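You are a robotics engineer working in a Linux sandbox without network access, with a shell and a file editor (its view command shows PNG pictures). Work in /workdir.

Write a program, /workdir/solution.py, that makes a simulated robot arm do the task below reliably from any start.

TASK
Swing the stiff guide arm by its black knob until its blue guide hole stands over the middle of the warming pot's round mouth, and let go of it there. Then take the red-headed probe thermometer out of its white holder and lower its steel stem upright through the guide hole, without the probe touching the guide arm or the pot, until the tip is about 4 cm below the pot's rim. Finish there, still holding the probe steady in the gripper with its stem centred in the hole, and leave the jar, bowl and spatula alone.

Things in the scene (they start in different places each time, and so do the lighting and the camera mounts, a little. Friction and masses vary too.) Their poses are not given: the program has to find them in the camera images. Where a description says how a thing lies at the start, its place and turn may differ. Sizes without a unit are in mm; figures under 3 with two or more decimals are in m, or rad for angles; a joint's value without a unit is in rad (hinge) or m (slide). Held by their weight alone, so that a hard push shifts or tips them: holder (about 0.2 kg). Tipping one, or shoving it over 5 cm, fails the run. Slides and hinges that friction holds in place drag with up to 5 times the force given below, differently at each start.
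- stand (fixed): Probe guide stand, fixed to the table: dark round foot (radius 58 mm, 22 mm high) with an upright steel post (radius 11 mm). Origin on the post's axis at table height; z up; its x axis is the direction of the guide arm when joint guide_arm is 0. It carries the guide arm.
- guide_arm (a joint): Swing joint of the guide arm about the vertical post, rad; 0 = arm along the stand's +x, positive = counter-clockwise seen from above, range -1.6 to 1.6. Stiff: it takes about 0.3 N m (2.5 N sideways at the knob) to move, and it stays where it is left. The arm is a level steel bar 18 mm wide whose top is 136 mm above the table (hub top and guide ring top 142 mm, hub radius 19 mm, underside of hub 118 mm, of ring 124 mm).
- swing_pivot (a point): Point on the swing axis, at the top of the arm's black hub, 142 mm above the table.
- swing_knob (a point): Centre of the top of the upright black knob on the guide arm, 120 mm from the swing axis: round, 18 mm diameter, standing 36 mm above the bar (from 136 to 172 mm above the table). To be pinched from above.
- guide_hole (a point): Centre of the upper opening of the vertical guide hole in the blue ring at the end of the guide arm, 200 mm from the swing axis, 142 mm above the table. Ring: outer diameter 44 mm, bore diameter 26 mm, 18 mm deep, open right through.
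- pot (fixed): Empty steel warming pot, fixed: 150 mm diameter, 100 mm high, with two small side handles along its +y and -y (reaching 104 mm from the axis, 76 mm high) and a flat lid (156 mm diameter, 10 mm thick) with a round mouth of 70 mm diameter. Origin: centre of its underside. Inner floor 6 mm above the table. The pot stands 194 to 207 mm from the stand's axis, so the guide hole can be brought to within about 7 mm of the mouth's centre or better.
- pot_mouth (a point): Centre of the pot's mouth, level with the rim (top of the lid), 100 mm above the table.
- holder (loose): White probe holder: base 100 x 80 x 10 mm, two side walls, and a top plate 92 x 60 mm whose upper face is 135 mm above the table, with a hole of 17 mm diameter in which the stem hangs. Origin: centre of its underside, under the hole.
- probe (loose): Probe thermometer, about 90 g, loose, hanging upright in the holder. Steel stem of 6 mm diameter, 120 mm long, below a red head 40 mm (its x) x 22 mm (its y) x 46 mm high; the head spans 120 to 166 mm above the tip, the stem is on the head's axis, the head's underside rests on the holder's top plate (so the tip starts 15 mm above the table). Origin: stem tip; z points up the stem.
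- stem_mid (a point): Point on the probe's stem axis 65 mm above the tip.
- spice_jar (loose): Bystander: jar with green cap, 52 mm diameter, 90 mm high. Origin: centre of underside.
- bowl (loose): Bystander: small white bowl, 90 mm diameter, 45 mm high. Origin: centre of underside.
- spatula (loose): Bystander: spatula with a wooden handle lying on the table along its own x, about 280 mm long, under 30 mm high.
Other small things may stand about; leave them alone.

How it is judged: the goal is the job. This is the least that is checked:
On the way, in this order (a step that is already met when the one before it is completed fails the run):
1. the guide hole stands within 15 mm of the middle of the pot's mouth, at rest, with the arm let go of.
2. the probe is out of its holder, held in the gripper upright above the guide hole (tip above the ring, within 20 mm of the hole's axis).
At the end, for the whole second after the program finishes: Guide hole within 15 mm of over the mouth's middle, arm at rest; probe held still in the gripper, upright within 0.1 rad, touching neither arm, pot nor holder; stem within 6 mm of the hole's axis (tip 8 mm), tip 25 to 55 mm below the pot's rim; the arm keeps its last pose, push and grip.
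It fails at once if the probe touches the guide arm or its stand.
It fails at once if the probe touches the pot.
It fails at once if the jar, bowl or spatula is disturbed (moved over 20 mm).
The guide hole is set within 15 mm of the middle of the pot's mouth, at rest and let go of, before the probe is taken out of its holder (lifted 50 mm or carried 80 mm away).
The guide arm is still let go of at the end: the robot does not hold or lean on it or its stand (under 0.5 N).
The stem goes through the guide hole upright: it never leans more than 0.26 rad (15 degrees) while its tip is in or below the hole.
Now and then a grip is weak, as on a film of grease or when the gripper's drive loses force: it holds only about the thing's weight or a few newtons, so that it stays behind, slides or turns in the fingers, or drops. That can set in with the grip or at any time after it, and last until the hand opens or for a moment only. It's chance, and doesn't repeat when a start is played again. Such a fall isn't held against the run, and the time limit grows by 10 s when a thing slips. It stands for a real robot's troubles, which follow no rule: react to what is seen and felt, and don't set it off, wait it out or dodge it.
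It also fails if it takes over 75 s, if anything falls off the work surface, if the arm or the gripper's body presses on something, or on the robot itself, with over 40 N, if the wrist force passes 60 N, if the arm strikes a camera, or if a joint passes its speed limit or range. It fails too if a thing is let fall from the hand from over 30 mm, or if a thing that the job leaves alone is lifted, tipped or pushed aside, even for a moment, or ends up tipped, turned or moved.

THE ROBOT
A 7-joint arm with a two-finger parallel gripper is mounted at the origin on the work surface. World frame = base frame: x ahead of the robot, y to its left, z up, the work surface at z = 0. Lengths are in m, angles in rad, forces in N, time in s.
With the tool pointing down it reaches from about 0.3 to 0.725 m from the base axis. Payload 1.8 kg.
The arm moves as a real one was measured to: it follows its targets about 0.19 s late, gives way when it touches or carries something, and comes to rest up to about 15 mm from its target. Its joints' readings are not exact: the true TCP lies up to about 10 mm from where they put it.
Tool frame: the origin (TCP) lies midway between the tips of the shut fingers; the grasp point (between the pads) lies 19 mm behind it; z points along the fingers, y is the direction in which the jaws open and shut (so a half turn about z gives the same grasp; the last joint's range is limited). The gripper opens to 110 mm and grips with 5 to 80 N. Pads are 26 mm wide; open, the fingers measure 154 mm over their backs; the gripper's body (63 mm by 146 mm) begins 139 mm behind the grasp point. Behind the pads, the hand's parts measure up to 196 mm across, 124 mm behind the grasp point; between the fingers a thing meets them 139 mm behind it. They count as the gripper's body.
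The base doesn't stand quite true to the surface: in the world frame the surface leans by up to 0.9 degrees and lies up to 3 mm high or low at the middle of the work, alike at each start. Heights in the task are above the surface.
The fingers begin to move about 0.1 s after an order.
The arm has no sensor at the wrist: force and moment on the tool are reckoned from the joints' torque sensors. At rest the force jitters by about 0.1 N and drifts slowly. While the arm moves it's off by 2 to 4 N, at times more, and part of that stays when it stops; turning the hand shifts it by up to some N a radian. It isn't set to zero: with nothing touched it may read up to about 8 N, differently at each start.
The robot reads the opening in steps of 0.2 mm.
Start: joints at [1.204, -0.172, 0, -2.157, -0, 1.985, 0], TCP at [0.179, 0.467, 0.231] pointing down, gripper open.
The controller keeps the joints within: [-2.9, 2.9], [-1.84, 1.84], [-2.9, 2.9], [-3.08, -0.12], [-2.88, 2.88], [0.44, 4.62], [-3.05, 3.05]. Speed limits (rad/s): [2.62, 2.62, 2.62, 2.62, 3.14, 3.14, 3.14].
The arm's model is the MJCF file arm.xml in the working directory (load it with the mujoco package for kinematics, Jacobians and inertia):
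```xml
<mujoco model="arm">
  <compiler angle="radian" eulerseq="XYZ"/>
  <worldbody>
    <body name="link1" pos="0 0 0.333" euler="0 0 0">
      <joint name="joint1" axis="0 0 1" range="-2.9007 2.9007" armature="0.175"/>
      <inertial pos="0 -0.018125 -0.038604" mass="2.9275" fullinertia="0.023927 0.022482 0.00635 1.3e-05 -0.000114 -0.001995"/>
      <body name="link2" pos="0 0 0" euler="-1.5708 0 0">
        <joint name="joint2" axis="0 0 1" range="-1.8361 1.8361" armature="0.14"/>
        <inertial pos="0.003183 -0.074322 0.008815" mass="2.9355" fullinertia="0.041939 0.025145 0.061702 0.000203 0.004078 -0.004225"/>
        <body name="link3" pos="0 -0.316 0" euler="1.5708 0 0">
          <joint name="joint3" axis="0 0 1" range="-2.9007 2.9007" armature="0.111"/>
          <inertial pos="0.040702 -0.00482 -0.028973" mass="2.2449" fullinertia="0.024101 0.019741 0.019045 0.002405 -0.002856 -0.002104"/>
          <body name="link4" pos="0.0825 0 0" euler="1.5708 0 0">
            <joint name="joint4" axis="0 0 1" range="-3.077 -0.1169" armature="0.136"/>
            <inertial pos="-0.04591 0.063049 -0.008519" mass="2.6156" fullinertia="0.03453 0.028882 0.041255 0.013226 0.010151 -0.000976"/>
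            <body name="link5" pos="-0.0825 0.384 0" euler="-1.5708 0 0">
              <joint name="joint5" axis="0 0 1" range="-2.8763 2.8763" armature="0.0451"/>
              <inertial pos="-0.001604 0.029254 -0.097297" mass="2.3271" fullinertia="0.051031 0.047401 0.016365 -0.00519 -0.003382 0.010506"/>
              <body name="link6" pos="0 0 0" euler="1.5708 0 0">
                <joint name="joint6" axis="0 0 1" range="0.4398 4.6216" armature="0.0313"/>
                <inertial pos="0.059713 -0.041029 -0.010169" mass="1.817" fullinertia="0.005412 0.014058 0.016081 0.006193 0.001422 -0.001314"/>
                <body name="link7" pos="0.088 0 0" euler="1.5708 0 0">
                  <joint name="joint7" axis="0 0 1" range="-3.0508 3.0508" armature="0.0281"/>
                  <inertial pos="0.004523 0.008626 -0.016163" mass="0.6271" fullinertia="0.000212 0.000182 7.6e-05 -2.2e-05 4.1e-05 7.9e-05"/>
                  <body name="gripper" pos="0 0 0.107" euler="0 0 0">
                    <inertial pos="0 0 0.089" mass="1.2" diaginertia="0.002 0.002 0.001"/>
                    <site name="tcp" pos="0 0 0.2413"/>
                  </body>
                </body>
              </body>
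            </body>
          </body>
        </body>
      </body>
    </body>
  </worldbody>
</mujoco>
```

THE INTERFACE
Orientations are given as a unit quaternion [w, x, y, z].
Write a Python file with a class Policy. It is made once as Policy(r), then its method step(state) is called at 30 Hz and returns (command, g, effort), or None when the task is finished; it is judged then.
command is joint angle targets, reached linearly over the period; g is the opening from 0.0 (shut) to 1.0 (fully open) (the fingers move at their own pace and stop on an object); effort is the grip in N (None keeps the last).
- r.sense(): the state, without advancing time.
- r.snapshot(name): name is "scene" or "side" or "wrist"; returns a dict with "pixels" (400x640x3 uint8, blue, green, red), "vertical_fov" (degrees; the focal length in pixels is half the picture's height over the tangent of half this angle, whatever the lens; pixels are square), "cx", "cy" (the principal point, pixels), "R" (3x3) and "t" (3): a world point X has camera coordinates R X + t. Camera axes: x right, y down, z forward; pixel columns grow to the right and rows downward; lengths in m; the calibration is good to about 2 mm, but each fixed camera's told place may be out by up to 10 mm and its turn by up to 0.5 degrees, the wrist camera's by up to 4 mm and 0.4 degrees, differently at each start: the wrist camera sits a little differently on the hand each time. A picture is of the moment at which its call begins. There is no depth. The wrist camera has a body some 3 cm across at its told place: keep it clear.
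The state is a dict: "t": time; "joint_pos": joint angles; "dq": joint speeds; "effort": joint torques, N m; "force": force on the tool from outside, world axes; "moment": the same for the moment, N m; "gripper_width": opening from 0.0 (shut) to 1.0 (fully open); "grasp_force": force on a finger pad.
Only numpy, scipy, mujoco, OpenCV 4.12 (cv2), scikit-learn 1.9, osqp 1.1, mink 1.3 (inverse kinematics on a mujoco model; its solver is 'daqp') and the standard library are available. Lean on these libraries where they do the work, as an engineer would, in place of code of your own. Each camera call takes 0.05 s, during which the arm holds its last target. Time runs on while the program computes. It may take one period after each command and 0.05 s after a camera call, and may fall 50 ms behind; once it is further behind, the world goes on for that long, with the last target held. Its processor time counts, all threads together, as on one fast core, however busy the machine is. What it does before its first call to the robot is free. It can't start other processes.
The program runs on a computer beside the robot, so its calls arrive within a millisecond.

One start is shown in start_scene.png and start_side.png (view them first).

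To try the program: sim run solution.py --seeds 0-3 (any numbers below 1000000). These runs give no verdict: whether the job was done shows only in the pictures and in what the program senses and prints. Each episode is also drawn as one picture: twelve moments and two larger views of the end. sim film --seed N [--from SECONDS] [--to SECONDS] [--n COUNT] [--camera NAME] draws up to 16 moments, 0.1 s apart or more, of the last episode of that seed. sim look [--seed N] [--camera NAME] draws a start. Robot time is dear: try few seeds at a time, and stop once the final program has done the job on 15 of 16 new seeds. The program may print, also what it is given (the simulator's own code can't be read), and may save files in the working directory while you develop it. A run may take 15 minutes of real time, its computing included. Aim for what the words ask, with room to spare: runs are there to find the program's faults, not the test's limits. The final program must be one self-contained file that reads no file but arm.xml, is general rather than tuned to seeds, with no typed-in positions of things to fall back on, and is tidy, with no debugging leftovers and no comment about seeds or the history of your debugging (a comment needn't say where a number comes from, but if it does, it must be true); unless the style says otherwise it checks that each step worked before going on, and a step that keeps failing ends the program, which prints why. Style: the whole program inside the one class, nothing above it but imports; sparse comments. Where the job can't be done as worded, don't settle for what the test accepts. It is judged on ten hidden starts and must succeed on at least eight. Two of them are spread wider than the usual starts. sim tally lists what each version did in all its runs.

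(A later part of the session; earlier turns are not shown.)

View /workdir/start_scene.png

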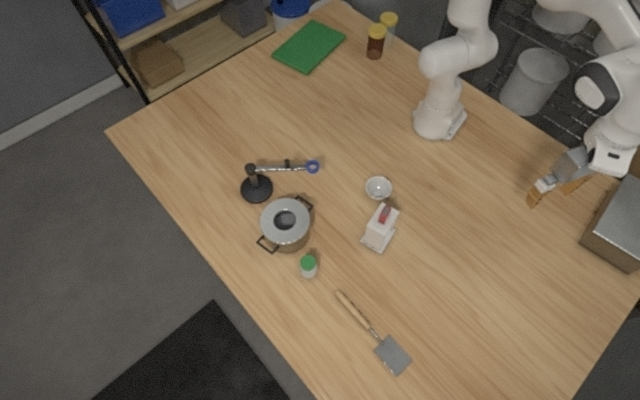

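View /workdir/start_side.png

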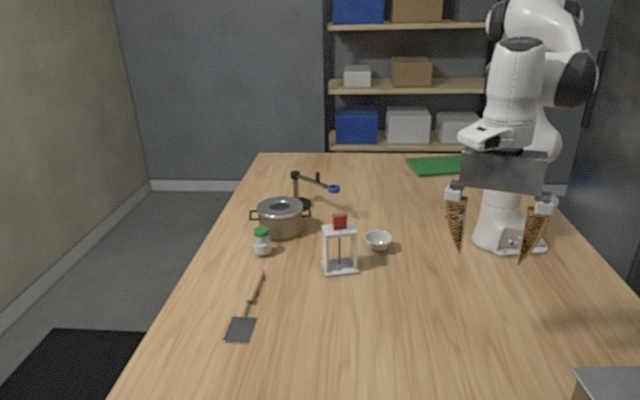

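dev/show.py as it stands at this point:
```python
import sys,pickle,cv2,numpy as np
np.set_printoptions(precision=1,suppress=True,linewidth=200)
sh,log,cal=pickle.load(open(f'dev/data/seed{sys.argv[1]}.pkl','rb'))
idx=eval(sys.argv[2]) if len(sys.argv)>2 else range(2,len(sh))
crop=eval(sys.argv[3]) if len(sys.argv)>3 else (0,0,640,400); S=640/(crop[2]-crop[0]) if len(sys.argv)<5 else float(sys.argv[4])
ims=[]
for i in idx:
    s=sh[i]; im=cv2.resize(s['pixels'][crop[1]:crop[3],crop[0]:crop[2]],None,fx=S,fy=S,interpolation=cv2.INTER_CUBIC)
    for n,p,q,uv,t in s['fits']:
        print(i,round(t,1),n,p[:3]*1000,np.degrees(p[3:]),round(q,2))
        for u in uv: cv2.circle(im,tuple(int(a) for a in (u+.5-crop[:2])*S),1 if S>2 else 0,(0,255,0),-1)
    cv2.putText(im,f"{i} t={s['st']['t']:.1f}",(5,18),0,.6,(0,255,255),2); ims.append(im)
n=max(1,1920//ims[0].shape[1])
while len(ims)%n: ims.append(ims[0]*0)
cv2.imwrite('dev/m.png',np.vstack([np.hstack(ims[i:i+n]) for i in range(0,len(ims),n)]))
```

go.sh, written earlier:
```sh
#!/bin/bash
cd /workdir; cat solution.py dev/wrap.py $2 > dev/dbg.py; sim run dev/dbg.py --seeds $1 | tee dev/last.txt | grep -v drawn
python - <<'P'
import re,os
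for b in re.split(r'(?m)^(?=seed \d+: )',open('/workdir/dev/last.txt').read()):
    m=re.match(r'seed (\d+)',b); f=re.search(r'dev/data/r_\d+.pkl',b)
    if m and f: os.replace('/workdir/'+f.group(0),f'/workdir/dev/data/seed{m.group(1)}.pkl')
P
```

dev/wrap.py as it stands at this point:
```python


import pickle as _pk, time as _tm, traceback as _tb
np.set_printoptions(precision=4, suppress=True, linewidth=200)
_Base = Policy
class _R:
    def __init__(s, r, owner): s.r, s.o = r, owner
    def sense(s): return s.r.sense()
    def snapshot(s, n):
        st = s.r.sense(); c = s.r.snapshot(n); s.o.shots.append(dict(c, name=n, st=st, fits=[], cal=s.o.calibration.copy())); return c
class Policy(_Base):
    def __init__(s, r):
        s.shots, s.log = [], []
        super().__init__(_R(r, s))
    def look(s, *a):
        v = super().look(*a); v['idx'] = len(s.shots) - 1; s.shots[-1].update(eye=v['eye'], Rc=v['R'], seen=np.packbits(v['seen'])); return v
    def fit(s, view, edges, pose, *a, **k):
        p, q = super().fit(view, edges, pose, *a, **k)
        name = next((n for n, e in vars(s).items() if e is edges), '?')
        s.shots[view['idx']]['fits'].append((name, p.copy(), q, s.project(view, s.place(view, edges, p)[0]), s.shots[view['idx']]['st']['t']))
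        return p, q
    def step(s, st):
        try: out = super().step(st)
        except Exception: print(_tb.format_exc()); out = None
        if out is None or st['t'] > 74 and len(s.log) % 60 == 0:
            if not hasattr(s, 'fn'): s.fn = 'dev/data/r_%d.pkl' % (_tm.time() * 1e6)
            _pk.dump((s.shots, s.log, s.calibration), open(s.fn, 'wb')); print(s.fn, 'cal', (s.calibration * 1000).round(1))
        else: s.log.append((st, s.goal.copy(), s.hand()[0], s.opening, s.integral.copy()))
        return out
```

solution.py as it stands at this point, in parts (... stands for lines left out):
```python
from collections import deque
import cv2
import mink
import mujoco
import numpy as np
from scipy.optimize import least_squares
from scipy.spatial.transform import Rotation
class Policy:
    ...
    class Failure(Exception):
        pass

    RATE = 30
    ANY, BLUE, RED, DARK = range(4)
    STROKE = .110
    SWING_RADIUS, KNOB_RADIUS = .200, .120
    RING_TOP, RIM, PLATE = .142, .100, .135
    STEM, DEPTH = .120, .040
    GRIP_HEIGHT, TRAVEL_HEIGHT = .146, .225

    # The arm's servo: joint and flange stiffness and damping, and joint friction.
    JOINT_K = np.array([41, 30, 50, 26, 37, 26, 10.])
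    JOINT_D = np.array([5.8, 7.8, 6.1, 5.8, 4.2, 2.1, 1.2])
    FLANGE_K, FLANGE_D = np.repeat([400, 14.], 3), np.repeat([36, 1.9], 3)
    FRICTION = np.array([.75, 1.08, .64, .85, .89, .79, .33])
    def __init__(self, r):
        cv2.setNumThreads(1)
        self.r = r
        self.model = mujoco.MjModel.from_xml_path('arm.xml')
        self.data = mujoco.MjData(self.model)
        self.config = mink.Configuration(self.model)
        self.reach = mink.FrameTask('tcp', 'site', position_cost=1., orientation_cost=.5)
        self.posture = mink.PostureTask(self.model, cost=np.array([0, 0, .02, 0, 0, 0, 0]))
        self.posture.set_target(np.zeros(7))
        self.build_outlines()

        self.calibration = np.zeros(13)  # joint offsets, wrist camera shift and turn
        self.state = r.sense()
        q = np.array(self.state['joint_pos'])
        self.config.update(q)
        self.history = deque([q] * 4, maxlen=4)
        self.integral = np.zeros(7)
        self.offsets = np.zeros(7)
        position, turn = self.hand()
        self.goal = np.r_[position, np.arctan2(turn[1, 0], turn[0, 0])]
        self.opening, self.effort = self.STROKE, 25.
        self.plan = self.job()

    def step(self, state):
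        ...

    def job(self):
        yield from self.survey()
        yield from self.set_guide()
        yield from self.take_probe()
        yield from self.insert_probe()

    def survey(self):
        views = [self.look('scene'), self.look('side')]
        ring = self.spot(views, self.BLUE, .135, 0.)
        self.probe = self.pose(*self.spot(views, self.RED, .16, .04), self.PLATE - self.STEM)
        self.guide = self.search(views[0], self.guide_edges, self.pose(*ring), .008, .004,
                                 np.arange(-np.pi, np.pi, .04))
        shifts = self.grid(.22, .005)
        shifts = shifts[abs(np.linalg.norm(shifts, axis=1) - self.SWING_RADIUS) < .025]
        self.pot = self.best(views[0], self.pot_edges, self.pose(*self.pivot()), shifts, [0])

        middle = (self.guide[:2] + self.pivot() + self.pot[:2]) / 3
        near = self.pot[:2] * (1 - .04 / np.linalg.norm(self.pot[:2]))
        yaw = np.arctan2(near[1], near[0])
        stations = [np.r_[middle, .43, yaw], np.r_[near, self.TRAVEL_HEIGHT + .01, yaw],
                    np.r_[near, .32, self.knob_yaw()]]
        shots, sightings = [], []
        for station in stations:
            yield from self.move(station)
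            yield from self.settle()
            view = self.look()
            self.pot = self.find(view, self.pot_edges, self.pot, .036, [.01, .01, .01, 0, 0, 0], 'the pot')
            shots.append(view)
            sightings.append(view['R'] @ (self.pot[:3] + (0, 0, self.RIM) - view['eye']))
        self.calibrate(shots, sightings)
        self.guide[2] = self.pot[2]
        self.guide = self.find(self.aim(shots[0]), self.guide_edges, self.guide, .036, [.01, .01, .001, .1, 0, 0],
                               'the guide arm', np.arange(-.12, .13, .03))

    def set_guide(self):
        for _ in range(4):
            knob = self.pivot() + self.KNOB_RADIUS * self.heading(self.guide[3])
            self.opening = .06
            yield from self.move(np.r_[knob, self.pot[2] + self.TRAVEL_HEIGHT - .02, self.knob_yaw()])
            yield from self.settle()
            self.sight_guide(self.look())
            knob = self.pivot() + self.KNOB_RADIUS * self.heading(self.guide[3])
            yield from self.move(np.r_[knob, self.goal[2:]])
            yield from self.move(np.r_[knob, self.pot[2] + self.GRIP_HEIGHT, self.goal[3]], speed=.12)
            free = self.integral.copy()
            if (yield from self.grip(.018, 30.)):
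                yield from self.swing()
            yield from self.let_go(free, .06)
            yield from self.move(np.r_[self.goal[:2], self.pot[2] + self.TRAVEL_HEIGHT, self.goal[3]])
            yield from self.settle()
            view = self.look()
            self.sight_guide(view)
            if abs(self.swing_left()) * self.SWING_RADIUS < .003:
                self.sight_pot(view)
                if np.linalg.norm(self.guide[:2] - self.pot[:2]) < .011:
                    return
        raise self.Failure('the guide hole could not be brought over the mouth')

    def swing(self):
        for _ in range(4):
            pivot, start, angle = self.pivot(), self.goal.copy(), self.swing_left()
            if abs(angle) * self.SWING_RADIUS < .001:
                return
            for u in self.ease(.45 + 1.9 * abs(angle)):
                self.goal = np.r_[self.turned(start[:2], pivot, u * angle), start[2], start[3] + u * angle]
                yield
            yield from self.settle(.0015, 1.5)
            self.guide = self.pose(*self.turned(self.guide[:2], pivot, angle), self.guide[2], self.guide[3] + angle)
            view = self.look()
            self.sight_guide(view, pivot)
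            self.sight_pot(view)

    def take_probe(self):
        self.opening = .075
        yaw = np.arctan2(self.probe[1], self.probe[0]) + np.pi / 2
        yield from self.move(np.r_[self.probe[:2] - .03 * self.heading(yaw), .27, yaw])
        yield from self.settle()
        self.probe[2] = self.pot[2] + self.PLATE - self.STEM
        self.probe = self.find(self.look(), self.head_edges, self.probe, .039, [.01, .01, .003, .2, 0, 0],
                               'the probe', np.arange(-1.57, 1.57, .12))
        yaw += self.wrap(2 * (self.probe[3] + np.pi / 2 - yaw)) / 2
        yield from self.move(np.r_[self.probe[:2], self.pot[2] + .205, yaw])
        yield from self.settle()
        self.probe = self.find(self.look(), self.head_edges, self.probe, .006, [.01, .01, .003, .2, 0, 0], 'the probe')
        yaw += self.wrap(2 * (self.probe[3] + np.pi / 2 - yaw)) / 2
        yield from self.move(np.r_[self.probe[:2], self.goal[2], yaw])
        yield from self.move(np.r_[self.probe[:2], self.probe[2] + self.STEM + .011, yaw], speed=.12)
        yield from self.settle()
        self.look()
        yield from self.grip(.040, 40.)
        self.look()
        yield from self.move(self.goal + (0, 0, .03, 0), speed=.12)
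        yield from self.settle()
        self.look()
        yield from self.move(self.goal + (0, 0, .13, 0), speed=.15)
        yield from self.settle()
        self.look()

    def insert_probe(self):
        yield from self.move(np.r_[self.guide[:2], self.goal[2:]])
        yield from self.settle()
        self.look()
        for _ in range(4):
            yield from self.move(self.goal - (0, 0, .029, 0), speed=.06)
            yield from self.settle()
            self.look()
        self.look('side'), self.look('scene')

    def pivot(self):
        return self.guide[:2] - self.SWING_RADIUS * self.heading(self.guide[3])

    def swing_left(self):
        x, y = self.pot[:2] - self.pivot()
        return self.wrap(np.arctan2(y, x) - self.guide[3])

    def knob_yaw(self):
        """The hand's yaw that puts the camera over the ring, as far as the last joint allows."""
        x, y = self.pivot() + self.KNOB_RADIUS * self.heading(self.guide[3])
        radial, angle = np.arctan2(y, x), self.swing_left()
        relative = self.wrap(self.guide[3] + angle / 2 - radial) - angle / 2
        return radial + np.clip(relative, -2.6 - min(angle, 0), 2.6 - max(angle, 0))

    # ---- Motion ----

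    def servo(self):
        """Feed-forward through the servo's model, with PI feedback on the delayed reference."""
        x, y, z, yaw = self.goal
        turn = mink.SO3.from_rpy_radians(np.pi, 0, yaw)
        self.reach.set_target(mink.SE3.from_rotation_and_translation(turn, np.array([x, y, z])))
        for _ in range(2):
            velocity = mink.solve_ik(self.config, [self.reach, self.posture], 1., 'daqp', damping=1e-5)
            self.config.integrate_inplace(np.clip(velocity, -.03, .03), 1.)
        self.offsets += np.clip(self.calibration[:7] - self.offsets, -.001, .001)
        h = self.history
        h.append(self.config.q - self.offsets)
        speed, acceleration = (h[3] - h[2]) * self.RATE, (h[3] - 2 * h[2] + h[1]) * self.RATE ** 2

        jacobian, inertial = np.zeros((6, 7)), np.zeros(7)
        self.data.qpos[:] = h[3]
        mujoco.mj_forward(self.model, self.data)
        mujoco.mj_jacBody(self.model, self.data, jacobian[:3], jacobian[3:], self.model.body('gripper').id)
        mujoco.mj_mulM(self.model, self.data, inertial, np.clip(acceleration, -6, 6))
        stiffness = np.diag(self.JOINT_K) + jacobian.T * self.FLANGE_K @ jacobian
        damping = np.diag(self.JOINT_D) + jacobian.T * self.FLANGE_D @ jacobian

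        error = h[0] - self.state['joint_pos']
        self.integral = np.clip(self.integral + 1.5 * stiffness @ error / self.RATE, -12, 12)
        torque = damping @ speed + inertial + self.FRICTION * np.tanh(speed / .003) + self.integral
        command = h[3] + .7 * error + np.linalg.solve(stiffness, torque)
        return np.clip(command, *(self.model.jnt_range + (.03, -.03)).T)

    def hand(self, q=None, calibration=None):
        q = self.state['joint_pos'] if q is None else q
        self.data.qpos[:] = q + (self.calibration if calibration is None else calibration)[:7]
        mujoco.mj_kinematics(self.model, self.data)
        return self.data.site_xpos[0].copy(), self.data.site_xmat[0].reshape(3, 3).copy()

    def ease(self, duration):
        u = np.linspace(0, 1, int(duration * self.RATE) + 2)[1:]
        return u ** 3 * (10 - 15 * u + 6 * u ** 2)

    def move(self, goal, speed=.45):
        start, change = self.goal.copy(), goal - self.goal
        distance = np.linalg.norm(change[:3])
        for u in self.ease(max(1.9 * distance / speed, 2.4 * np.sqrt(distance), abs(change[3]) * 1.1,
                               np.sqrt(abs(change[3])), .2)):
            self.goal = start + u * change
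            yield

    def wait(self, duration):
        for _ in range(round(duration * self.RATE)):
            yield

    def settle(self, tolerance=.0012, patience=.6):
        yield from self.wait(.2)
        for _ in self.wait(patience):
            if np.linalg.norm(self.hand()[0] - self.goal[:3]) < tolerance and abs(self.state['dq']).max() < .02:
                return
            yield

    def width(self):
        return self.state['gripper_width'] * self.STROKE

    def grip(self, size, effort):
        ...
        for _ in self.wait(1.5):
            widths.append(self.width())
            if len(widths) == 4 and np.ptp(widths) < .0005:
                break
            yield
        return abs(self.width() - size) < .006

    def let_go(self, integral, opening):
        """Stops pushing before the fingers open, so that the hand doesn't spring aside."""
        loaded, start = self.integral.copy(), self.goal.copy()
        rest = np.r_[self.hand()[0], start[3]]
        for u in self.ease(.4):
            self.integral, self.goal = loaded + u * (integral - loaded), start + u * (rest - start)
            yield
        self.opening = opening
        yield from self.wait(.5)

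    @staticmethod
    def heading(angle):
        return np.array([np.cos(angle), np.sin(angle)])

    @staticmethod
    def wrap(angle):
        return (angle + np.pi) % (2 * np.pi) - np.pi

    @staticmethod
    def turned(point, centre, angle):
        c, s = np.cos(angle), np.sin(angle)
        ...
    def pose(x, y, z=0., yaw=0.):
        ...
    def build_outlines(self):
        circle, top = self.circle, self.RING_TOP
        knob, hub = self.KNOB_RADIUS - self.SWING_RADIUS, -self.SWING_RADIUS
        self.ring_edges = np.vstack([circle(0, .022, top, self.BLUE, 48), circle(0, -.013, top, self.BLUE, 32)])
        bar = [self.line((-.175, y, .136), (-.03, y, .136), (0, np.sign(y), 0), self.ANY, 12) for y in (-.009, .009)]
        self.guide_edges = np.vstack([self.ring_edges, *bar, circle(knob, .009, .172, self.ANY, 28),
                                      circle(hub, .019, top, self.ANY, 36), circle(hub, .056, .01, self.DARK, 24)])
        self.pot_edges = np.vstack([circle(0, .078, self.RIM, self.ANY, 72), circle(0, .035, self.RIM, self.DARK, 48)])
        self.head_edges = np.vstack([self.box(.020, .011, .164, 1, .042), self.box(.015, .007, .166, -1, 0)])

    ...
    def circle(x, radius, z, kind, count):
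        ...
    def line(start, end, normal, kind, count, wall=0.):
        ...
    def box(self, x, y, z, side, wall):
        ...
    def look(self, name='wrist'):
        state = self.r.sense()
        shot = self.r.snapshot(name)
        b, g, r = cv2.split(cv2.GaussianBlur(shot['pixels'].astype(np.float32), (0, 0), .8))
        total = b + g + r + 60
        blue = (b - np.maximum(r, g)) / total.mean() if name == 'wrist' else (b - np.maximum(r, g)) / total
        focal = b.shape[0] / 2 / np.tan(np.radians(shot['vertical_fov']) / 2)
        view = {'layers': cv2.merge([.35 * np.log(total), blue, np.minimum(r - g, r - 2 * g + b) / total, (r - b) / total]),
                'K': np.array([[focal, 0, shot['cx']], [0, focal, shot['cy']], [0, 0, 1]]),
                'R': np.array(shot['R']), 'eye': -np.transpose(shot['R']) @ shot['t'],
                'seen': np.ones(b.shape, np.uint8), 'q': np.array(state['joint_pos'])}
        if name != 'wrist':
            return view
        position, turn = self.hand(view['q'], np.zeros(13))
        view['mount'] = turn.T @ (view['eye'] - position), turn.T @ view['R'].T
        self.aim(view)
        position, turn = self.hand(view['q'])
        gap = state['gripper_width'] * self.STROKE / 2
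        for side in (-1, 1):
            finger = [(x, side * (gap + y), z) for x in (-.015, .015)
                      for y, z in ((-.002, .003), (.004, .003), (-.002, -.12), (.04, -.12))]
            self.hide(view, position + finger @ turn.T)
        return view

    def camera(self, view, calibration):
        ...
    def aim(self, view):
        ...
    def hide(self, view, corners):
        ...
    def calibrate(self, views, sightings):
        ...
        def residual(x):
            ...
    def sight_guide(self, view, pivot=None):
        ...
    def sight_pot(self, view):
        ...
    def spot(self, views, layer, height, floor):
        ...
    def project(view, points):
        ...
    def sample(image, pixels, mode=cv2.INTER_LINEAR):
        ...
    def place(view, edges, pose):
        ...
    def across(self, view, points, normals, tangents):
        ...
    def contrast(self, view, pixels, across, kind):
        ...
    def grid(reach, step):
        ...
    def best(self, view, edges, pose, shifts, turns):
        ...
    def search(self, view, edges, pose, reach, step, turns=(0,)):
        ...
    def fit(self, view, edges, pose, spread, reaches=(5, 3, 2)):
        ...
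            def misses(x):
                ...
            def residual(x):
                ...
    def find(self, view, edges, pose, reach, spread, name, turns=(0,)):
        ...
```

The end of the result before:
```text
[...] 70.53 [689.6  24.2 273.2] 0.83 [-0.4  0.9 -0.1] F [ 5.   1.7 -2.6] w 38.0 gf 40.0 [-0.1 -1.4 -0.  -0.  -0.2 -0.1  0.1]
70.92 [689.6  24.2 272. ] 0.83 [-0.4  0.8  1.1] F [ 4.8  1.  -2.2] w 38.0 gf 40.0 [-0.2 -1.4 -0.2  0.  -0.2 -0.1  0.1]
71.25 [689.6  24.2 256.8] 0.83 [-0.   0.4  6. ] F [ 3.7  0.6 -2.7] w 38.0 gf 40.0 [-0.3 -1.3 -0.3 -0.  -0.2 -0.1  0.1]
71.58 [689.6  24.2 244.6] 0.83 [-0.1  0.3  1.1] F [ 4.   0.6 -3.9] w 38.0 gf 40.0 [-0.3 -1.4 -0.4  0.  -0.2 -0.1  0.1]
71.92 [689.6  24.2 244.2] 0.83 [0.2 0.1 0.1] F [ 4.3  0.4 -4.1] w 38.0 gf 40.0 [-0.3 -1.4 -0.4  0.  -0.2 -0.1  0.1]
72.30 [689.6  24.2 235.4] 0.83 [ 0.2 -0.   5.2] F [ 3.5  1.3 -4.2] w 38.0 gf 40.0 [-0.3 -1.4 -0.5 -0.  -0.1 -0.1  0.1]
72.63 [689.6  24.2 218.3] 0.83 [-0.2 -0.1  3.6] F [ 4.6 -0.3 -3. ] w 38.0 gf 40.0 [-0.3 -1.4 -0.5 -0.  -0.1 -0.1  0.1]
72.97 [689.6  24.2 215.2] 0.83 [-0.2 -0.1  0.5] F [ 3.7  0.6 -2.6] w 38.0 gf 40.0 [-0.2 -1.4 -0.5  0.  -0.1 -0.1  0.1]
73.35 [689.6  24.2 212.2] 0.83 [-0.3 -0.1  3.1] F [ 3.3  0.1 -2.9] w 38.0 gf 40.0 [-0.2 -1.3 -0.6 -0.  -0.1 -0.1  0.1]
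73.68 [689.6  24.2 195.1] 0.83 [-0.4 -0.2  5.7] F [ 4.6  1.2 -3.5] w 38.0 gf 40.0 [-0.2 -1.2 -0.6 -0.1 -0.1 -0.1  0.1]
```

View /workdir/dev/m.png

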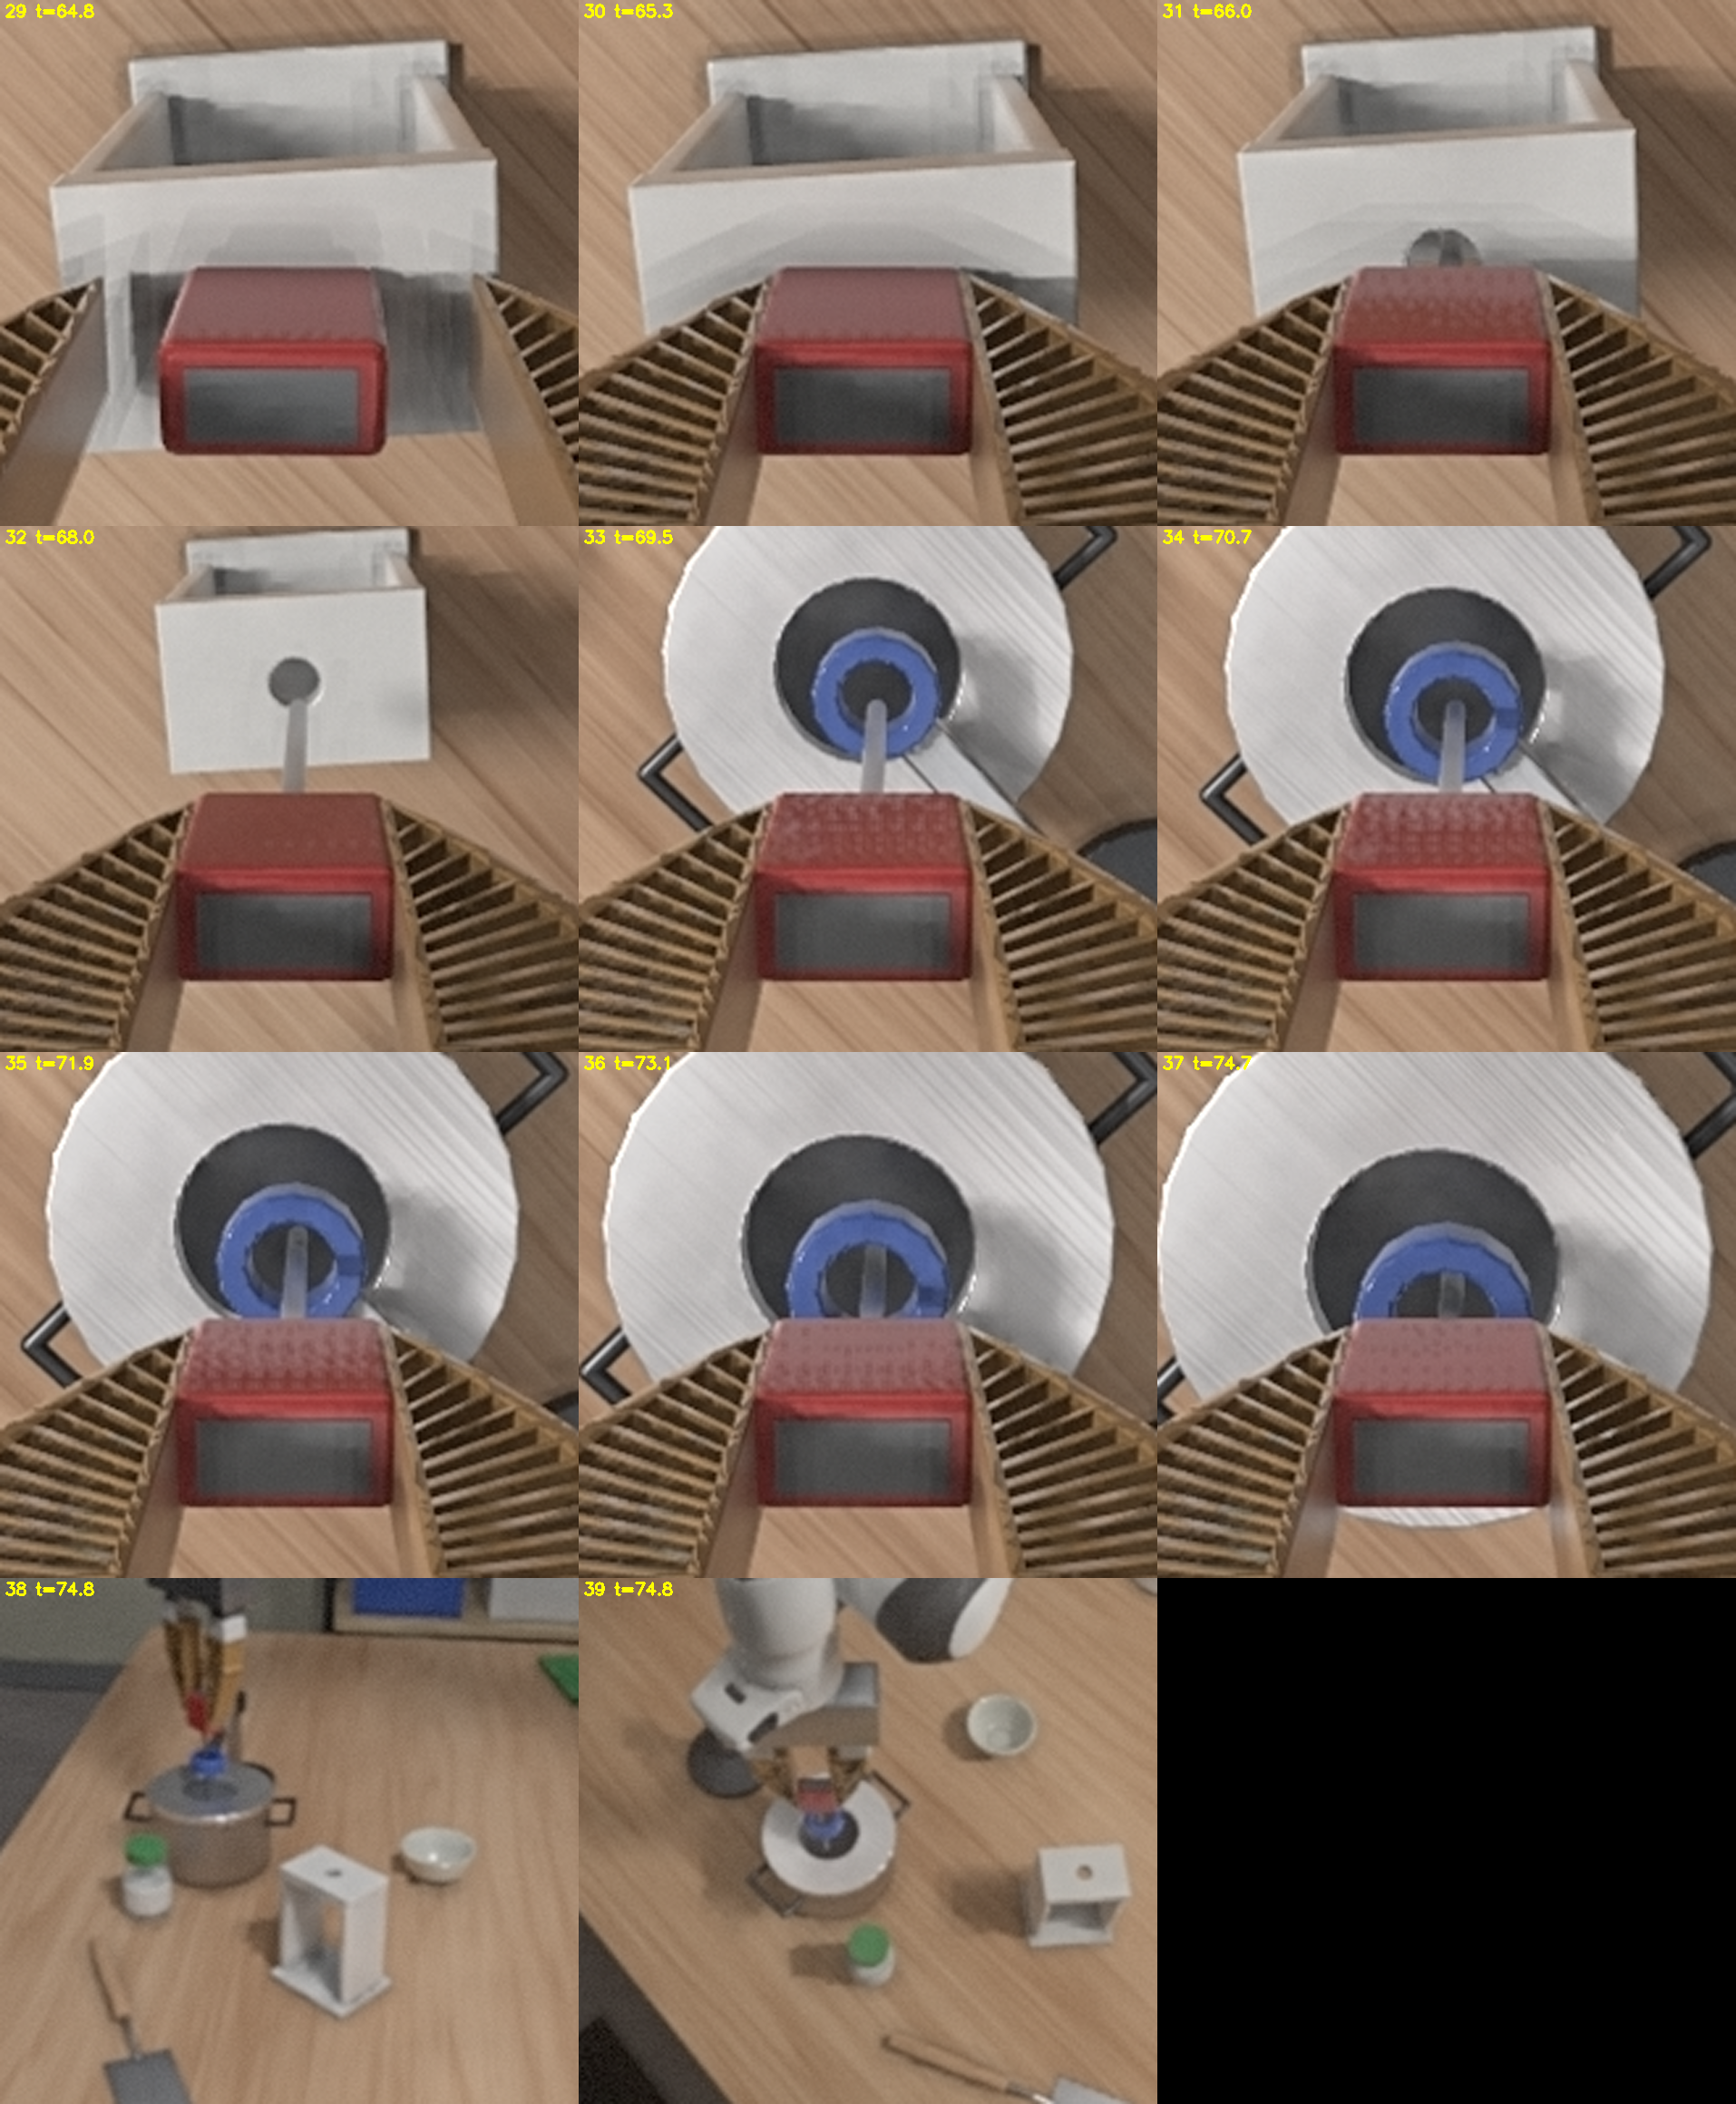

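```bash
cd /workdir; cat > dev/off.py <<'E'
import sys,pickle,numpy as np,importlib
sys.path.insert(0,'/workdir')
import solution
np.set_printoptions(precision=2,suppress=True,linewidth=200)
class R:
    def sense(s): return s.cur['st']
    def snapshot(s,n): return s.cur
def load(seed):
    sh,log,cal=pickle.load(open(f'dev/data/seed{seed}.pkl','rb'))
    r=R(); r.cur=sh[0]; P=solution.Policy(r); P.calibration=cal
    def view(i):
        r.cur=sh[i]; P.state=sh[i]['st']; return P.look(sh[i]['name'])
    return P,sh,view
E
python - <<'E'
import sys; sys.path.insert(0,'dev')
from off import *
from scipy.optimize import least_squares
P,sh,view=load(0); pose=sh[28]['fits'][0][1]
obs=[]
for i in (27,28,29):
    v=view(i); p,_=P.fit(v,P.head_edges,pose,[.01,.01,.003,.2,0,0]); print(p*1000)
    pl=P.place(v,P.head_edges,p); px=P.project(v,pl[0]); ac=P.across(v,*pl); st=np.arange(-3,3.01,.1)
    c,seen=P.contrast(v,px[:,None]+st[:,None]*ac[:,None],ac[:,None],P.head_edges[:,10:]); obs.append((v,px+st[c.argmax(1),None]*ac,ac))
def res(x):
    E=np.vstack([P.box(x[4],x[5],.164,1,x[8]),P.box(x[6],x[7],.166,-1,0)]); 
    return np.concatenate([np.sum((P.project(v,P.place(v,E,np.r_[x[:4],0,0])[0])-f)*a,1) for v,f,a in obs])
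r=least_squares(res,np.r_[pose[:4],.02,.011,.015,.007,.042],loss='soft_l1',f_scale=.3,x_scale=.001); print(r.x*1000,np.median(abs(r.fun)))
E
```

```text
[ 521.88  267.08   12.29 -742.91    0.      0.  ]
[ 519.86  265.28   10.58 -745.12    0.      0.  ]
[ 520.09  265.91   13.97 -741.02    0.      0.  ]
[ 521.52  267.19   18.69 -741.06   19.11    9.8    14.98    6.8    45.02] 0.30648952000241425
```

```bash
cd /workdir; python - <<'E'
s=open('solution.py').read()
def between(a,b,new):
    global s
    i=s.index(a); j=s.index(b,i); s=s[:i]+new+s[j:]
def rep(a,b):
    global s
    assert s.count(a)==1,(a,s.count(a)); s=s.replace(a,b)
rep('''        pass

    RATE''','''        pass

    class Slip(Exception):
        pass

    RATE''')
rep("    STEM, DEPTH = .120, .040\n","    STEM, PROBE, DEPTH = .120, .166, .040\n")
rep("self.history = deque([q] * 4, maxlen=4)\n        self.integral = np.zeros(7)","self.history = deque([(self.state['t'] - i / self.RATE, q) for i in range(5, 0, -1)], maxlen=5)\n        self.integral, self.integrating = np.zeros(7), True")
between("        yield from self.take_probe()\n","    def survey",'''        for _ in range(4):
            try:
                yield from self.take_probe()
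                yield from self.insert_probe()
                return
            except self.Slip as slip:
                print('Slip:', slip)
                yield from self.put_back()
        raise self.Failure('the probe keeps slipping')

''')
rep("self.pose(*self.spot(views, self.RED, .16, .04), self.PLATE - self.STEM)","self.pose(*self.spot(views, self.RED, .16, .04))")
between("            free = self.integral.copy()","            yield from self.move(np.r_[self.goal[:2], self.pot[2] + self.TRAVEL","""            self.integrating = False
            if (yield from self.grip(.018, 30.)):
                yield from self.swing()
            yield from self.let_go(.06)
""")
between("    def swing(self):","    def pivot(self):",'''    def swing(self):
        """Leads the knob along its arc, slowing as the ring is seen to near the mouth."""
        pivot, start, seen = self.pivot(), self.goal.copy(), self.guide.copy()
        grasped = anchor = self.hand()[0][:2] - pivot
        side = np.sign(self.swing_left())
        led, rate, looked, before = 0., 0., -np.inf, self.now()
        while abs(led - self.angle(grasped, self.hand()[0][:2] - pivot)) < .35:
            turn = self.angle(anchor, self.hand()[0][:2] - pivot)
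            self.guide = self.pose(*self.turned(seen[:2], pivot, turn), seen[2], seen[3] + turn)
            if side * self.swing_left() < .2 and self.now() > looked + .25:
                anchor = self.hand()[0][:2] - pivot
                view = self.look()
                self.sight_guide(view, pivot)
                self.sight_pot(view)
                seen, looked = self.guide.copy(), self.now()
            left = side * self.swing_left()
            if left < .1 * rate:
                return
            elapsed, before = self.now() - before, self.now()
            rate = min(rate + 1.5 * elapsed, np.clip(1.8 * left, .06, .65))
            led += side * rate * elapsed
            self.goal = np.r_[self.turned(start[:2], pivot, led), start[2], start[3] + led]
            yield

    def take_probe(self):
        self.opening = .075
        yaw = np.arctan2(self.probe[1], self.probe[0]) + np.pi / 2
        yield from self.move(np.r_[self.probe[:2] - .03 * self.heading(yaw), self.pot[2] + .27, yaw])
        yield from self.settle()
        self.probe = self.pose(*self.probe[:2], self.pot[2] + self.PLATE - self.STEM + self.PROBE)
        spread = [.01, .01, .005, .2, 0, 0]
        self.probe = self.find(self.look(), self.head_edges, self.probe, .039, spread, 'the probe',
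                               np.arange(-1.57, 1.57, .12))
        self.probe[3] = yaw - np.pi / 2 + self.wrap(2 * (self.probe[3] + np.pi / 2 - yaw)) / 2
        yield from self.move(np.r_[self.probe[:2], self.probe[2] + .02, self.probe[3] + np.pi / 2])
        yield from self.settle()
        self.probe = self.find(self.look(), self.head_edges, self.probe, .006, spread, 'the probe')
        self.holder = self.pose(*self.probe[:2], self.probe[2] - self.PROBE + self.STEM)
        yield from self.move(np.r_[self.probe[:2], self.goal[2], self.probe[3] + np.pi / 2])
        yield from self.move(np.r_[self.probe[:2], self.holder[2] + .010, self.goal[3]], speed=.12)
        yield from self.settle()
        gripped = yield from self.grip(.040, 40.)
        self.hold(self.probe)
        if not gripped:
            raise self.Slip('the fingers missed the head')
        self.hold(self.find(self.look(), self.head_edges, self.probe, .004, [.003, .003, .002, .05, 0, 0], 'the probe'))
        yield from self.carry(self.move(self.goal + (0, 0, self.STEM + .028, 0), speed=.16))

    def insert_probe(self):
        top = self.pose(*self.guide[:2], self.guide[2] + self.RING_TOP)
        tip = self.pot[2] + self.RIM - self.DEPTH
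        yield from self.carry(self.move(np.r_[self.aligned(top, top[2] + .02)[:2], self.goal[2:]], speed=.4))
        yield from self.carry(self.thread(top, self.sight_ring, tip))
        yield from self.carry(self.wait(.2))

    def sight_ring(self, view):
        self.sight_guide(view)
        return self.pose(*self.guide[:2], self.guide[2] + self.RING_TOP)

    def sight_holder(self, view):
        self.holder = self.find(view, self.hole_edges, self.holder, .008, [.005, .005, 0, 0, 0, 0], "the holder's hole")
        return self.holder

    def thread(self, hole, sight, end):
        """Lowers the tip through a hole to a height, re-centring the stem at stops on the way."""
        for height in (hole[2] + .018, hole[2] + .006, (hole[2] + end) / 2, end):
            for _ in range(4):
                yield from self.move(self.aligned(hole, height), speed=.08)
                yield from self.settle()
                view = self.look()
                if height > hole[2]:
                    self.hold(self.fit(view, self.probe_edges, self.held(view['q']), [.001, .001, .001, .02, .015, .015])[0])
                self.hide_head(view)
                hole = sight(view)
                if np.linalg.norm(self.aligned(hole, height)[:2] - self.hand()[0][:2]) < .002:
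                    break
            else:
                raise self.Failure('the stem could not be centred in the hole')

    def aligned(self, hole, height):
        """The hand's goal that puts the stem's line through a hole with the tip at a height."""
        turn = Rotation.from_euler('ZYX', [self.goal[3], 0, np.pi]).as_matrix()
        up = turn @ self.grasp[1][:, 2]
        tip = hole[:3] + up * (height - hole[2]) / up[2]
        return np.r_[tip + self.PROBE * up - turn @ self.grasp[0], self.goal[3]]

    def hold(self, pose):
        position, turn = self.hand()
        self.grasp = turn.T @ (pose[:3] - position), turn.T @ Rotation.from_euler('ZYX', pose[3:]).as_matrix()

    def held(self, q=None):
        position, turn = self.hand(q)
        return np.r_[position + turn @ self.grasp[0], Rotation.from_matrix(turn @ self.grasp[1]).as_euler('ZYX')]

    def hide_head(self, view):
        pose = self.held(view['q'])
        corners = [(x, y, z) for x in (-.021, .021) for y in (-.012, .012) for z in (0, self.STEM - self.PROBE)]
        self.hide(view, pose[:3] + Rotation.from_euler('ZYX', pose[3:]).apply(corners))

    def carry(self, motion):
        """Runs a motion while checking, by feel and by sight, that the probe stays put in the fingers."""
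        width, looked = self.width(), self.now()
        for _ in motion:
            if abs(self.width() - width) > .004:
                raise self.Slip('the fingers have moved')
            yield
            if self.now() > looked + .2:
                view, looked = self.look(), self.now()
                expected = self.held(view['q'])
                pose, share = self.fit(view, self.head_edges, expected, [.002, .002, .004, 0, 0, .03], (4, 2))
                before, after = (self.project(view, self.place(view, self.head_edges, p)[0]) for p in (expected, pose))
                if share < .35 or np.linalg.norm(after - before, axis=1).max() > 3:
                    raise self.Slip('the head has moved in the fingers')

    def put_back(self):
        for _ in range(12):
            self.look()
            yield from self.wait(.1)
        raise self.Failure('slip')

''')
between("        h = self.history\n","        jacobian, inertial",'''        now, target = self.now(), self.config.q - self.offsets
        self.history.append((now, target))
        times, targets = map(np.array, zip(*self.history))
        spans = np.maximum(np.diff(times), 1 / self.RATE)
        speeds = np.diff(targets, axis=0) / spans[:, None]
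        speed, acceleration = speeds[-1], (speeds[-1] - speeds[-2]) / spans[-1]

''')
rep("self.data.qpos[:] = h[3]","self.data.qpos[:] = target")
between("        error = h[0]","        torque =",'''        error = [np.interp(now - .1, times, joint) for joint in targets.T] - self.r.sense()['joint_pos']
        if self.integrating:
            self.integral = np.clip(self.integral + 1.5 * stiffness @ error * min(spans[-1], .1), -4, 4)
''')
rep("command = h[3] +","command = target +")
between("    def ease(self","    def move(",'''    def now(self):
        return self.r.sense()['t']

    def ease(self, duration):
        u, before = 0., self.now() - 1 / self.RATE
        while u < 1:
            u, before = min(1., u + min(self.now() - before, .1) / duration), self.now()
            yield u ** 3 * (10 - 15 * u + 6 * u ** 2)

''')
rep("""        for _ in range(round(duration * self.RATE)):
            yield
""","""        end = self.now() + duration
        while self.now() < end:
            yield
""")
between("    def let_go(","    @staticmethod\n    def heading",'''    def let_go(self, opening):
        """Stops pushing before the fingers open, so that the hand doesn't spring aside."""
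        position, turn = self.hand()
        yaw = self.goal[3] + self.angle(self.heading(self.goal[3]), turn[:2, 0])
        yield from self.move(np.r_[position, yaw])
        yield from self.wait(.15)
        self.opening = opening
        yield from self.wait(.5)
        self.integrating = True

    @staticmethod
    def angle(a, b):
        return np.arctan2(a[0] * b[1] - a[1] * b[0], a @ b)

''')
rep("""        x, y = self.pot[:2] - self.pivot()
        return self.wrap(np.arctan2(y, x) - self.guide[3])""","        return self.angle(self.heading(self.guide[3]), self.pot[:2] - self.pivot())")
rep("circle(0, .078, self.RIM, self.ANY, 72), circle(0, .035,","circle(0, .0775, self.RIM, self.ANY, 72), circle(0, .0348,")
rep("        self.head_edges = np.vstack([self.box(.020, .011, .164, 1, .042), self.box(.015, .007, .166, -1, 0)])\n",
'''        self.hole_edges = circle(0, .0085, 0, self.ANY, 32)
        # The probe's origin is the middle of its head's top, inside the grey panel.
        self.head_edges = np.vstack([self.box(.0195, .0105, -.001, 1, .044), self.box(.015, .007, 0, -1, 0)])
        tip = -self.PROBE
        stem = [self.line((x, 0, tip + .005), (x, 0, tip + .06), (np.sign(x), 0, 0), self.ANY, 14) for x in (-.003, .003)]
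        self.probe_edges = np.vstack([self.head_edges, *stem,
                                      self.line((-.001, .0027, tip), (.001, .0027, tip), (0, 1, 0), self.ANY, 8)])
''')
rep("((-.002, .003), (.004, .003), (-.002, -.12), (.04, -.12))","((0, .002), (.004, .002), (0, -.12), (.04, -.12))")
rep("        state = self.r.sense()\n        shot =","        state = self.state = self.r.sense()\n        shot =")
open('solution.py','w').write(s)
E
sed -i "s/if out is None or st\['t'\] > 74 and len(s.log) % 60 == 0:/if out is None or st['t'] > 73 and not hasattr(s, 'fn'):/" dev/wrap.py
dev/go.sh 0-1; python dev/show.py 1 | head -80
```

```text
seed 0: ran (32.46 s, 0.24 s of it while the program computed)
  peaks (forces smoothed over 0.04 s; joint_speed as a share of its limit): {'wrist_N': 7.23, 'joint_speed': 0.57}
  printed:
    dev/data/r_1799213692560866.pkl cal [ 0.   1.1  1.6 -3.1 11.6 -5.6 -2.1  0.3  1.2  0.   1.3  3.2 -0.9]
seed 1: ran (32.66 s, 0.16 s of it while the program computed)
  peaks (forces smoothed over 0.04 s; joint_speed as a share of its limit): {'wrist_N': 7.76, 'joint_speed': 0.55}
  printed:
    dev/data/r_1799213693661478.pkl cal [-0.   1.   1.3 -6.7 15.  -5.1 -0.4  0.7  2.7  0.  -1.5  2.8 -1. ]
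2 run
2 3.6 pot_edges [582.1 -98.3  -1.3] [0. 0. 0.] 0.97
2 3.6 guide_edges [ 435.8 -177.6   -5. ] [147.7   0.    0. ] 0.72
3 5.7 pot_edges [584.  -93.2   1.9] [0. 0. 0.] 0.83
4 8.5 pot_edges [ 583.7 -102.6    4. ] [0. 0. 0.] 0.88
5 10.5 ring_edges [ 435.7 -176.9   -5. ] [147.7   0.    0. ] 0.98
6 13.6 ring_edges [540.6 -92.8  -5. ] [108.2   0.    0. ] 0.95
6 13.6 pot_edges [580.8 -87.9  -2.9] [0. 0. 0.] 0.51
7 14.0 ring_edges [559.6 -87.3  -5. ] [102.9   0.    0. ] 0.94
7 14.0 pot_edges [580.5 -87.7  -2.9] [0. 0. 0.] 0.58
8 14.3 ring_edges [570.1 -85.2  -5. ] [99.8  0.   0. ] 0.91
8 14.3 pot_edges [580.3 -87.9  -2.9] [0. 0. 0.] 0.58
9 14.6 ring_edges [575.  -84.3  -5. ] [98.4  0.   0. ] 0.89
9 14.6 pot_edges [580.2 -88.   -2.9] [0. 0. 0.] 0.53
10 14.9 ring_edges [578.7 -83.8  -5. ] [97.3  0.   0. ] 0.92
10 14.9 pot_edges [580.2 -87.9  -2.9] [0. 0. 0.] 0.57
11 17.4 ring_edges [580.5 -83.7  -5. ] [97.3  0.   0. ] 1.0
11 17.4 pot_edges [579.7 -88.2  -2.9] [0. 0. 0.] 0.73
12 19.3 head_edges [579.9 248.5 177.4] [20.6  0.   0. ] 0.99
13 20.9 head_edges [580.1 248.9 180. ] [20.3  0.   0. ] 1.0
14 22.6 head_edges [580.6 248.2 178.3] [20.5  0.   0. ] 0.9
15 22.9 head_edges [580.5 247.8 177.7] [20.5  0.   0. ] 1.0
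16 23.2 head_edges [579.6 247.7 191.6] [20.5  0.1  0.2] 1.0
17 23.4 head_edges [580.1 247.6 228.3] [20.5  0.   0. ] 0.98
18 23.7 head_edges [580.1 247.7 271.1] [20.5  0.1 -0.2] 0.94
19 24.0 head_edges [580.6 247.8 304.4] [20.5 -0.  -0.2] 0.92
20 24.2 head_edges [580.3 247.9 322.3] [20.5 -0.   0.5] 0.98
21 24.6 head_edges [580.2 245.7 325.1] [20.4 -0.   0.5] 0.98
22 24.9 head_edges [580.7 202.9 325.8] [20.3 -0.1  0.3] 0.98
23 25.2 head_edges [579.9 104.5 326.3] [20.3 -0.1  0.3] 0.94
24 25.5 head_edges [580.3  10.8 325.2] [20.5 -0.  -0.3] 0.98
25 25.7 head_edges [579.8 -58.  328. ] [20.5 -0.1  0.4] 0.96
26 26.0 head_edges [579.9 -81.9 328.1] [20.5 -0.  -0.3] 1.0
27 26.2 head_edges [579.9 -81.3 326. ] [20.5 -0.1 -0.3] 1.0
28 26.5 head_edges [579.9 -81.5 322.4] [20.5 -0.1 -0.3] 1.0
29 26.7 head_edges [579.8 -81.7 322.7] [20.5 -0.1 -0.4] 1.0
30 26.8 probe_edges [580.  -82.3 321.4] [20.7 -0.3 -0.5] 0.96
30 26.8 ring_edges [581.  -84.9  -5. ] [96.8  0.   0. ] 0.89
31 27.0 head_edges [579.6 -81.9 322.7] [20.7 -0.3 -0.3] 1.0
32 27.3 head_edges [578.5 -82.7 309.2] [20.6 -0.3 -0.4] 0.96
33 27.6 head_edges [578.7 -82.7 309.7] [20.6 -0.3 -0.5] 0.98
34 27.8 probe_edges [579.1 -83.1 308.8] [20.3 -0.3 -0.6] 0.98
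34 27.8 ring_edges [581.  -84.8  -5. ] [96.7  0.   0. ] 0.91
35 27.9 head_edges [579.1 -82.8 309.9] [20.3 -0.3 -0.3] 0.98
36 28.2 head_edges [579.  -82.9 308.8] [20.3 -0.3 -0.4] 0.98
37 28.4 head_edges [580.  -83.  290.7] [20.3 -0.4 -0.1] 0.96
38 28.7 head_edges [579.7 -82.6 269.8] [20.3 -0.2  0.2] 1.0
39 29.0 head_edges [580.  -83.1 265.7] [20.3 -0.4  0.3] 1.0
40 29.2 head_edges [579.9 -82.9 266.1] [20.3 -0.4  0.2] 1.0
41 29.5 head_edges [579.9 -82.7 266.3] [20.3 -0.4  0.1] 1.0
42 29.7 head_edges [580.1 -83.4 265.2] [20.3 -0.4  0.5] 1.0
43 29.9 ring_edges [581.  -84.8  -5. ] [96.7  0.   0. ] 0.91
44 30.0 head_edges [580.2 -83.6 264.8] [20.3 -0.4  0.7] 1.0
45 30.2 head_edges [579.3 -83.2 259.4] [20.3 -0.3  0.3] 0.96
46 30.5 head_edges [579.7 -83.2 241. ] [20.3 -0.2  0.6] 0.96
47 30.7 head_edges [580.  -83.4 226.2] [20.3 -0.3  0.6] 0.96
48 31.0 head_edges [580.1 -83.8 223.2] [20.3 -0.3  1.1] 0.98
49 31.1 ring_edges [581.1 -85.   -5. ] [96.7  0.   0. ] 0.82
```

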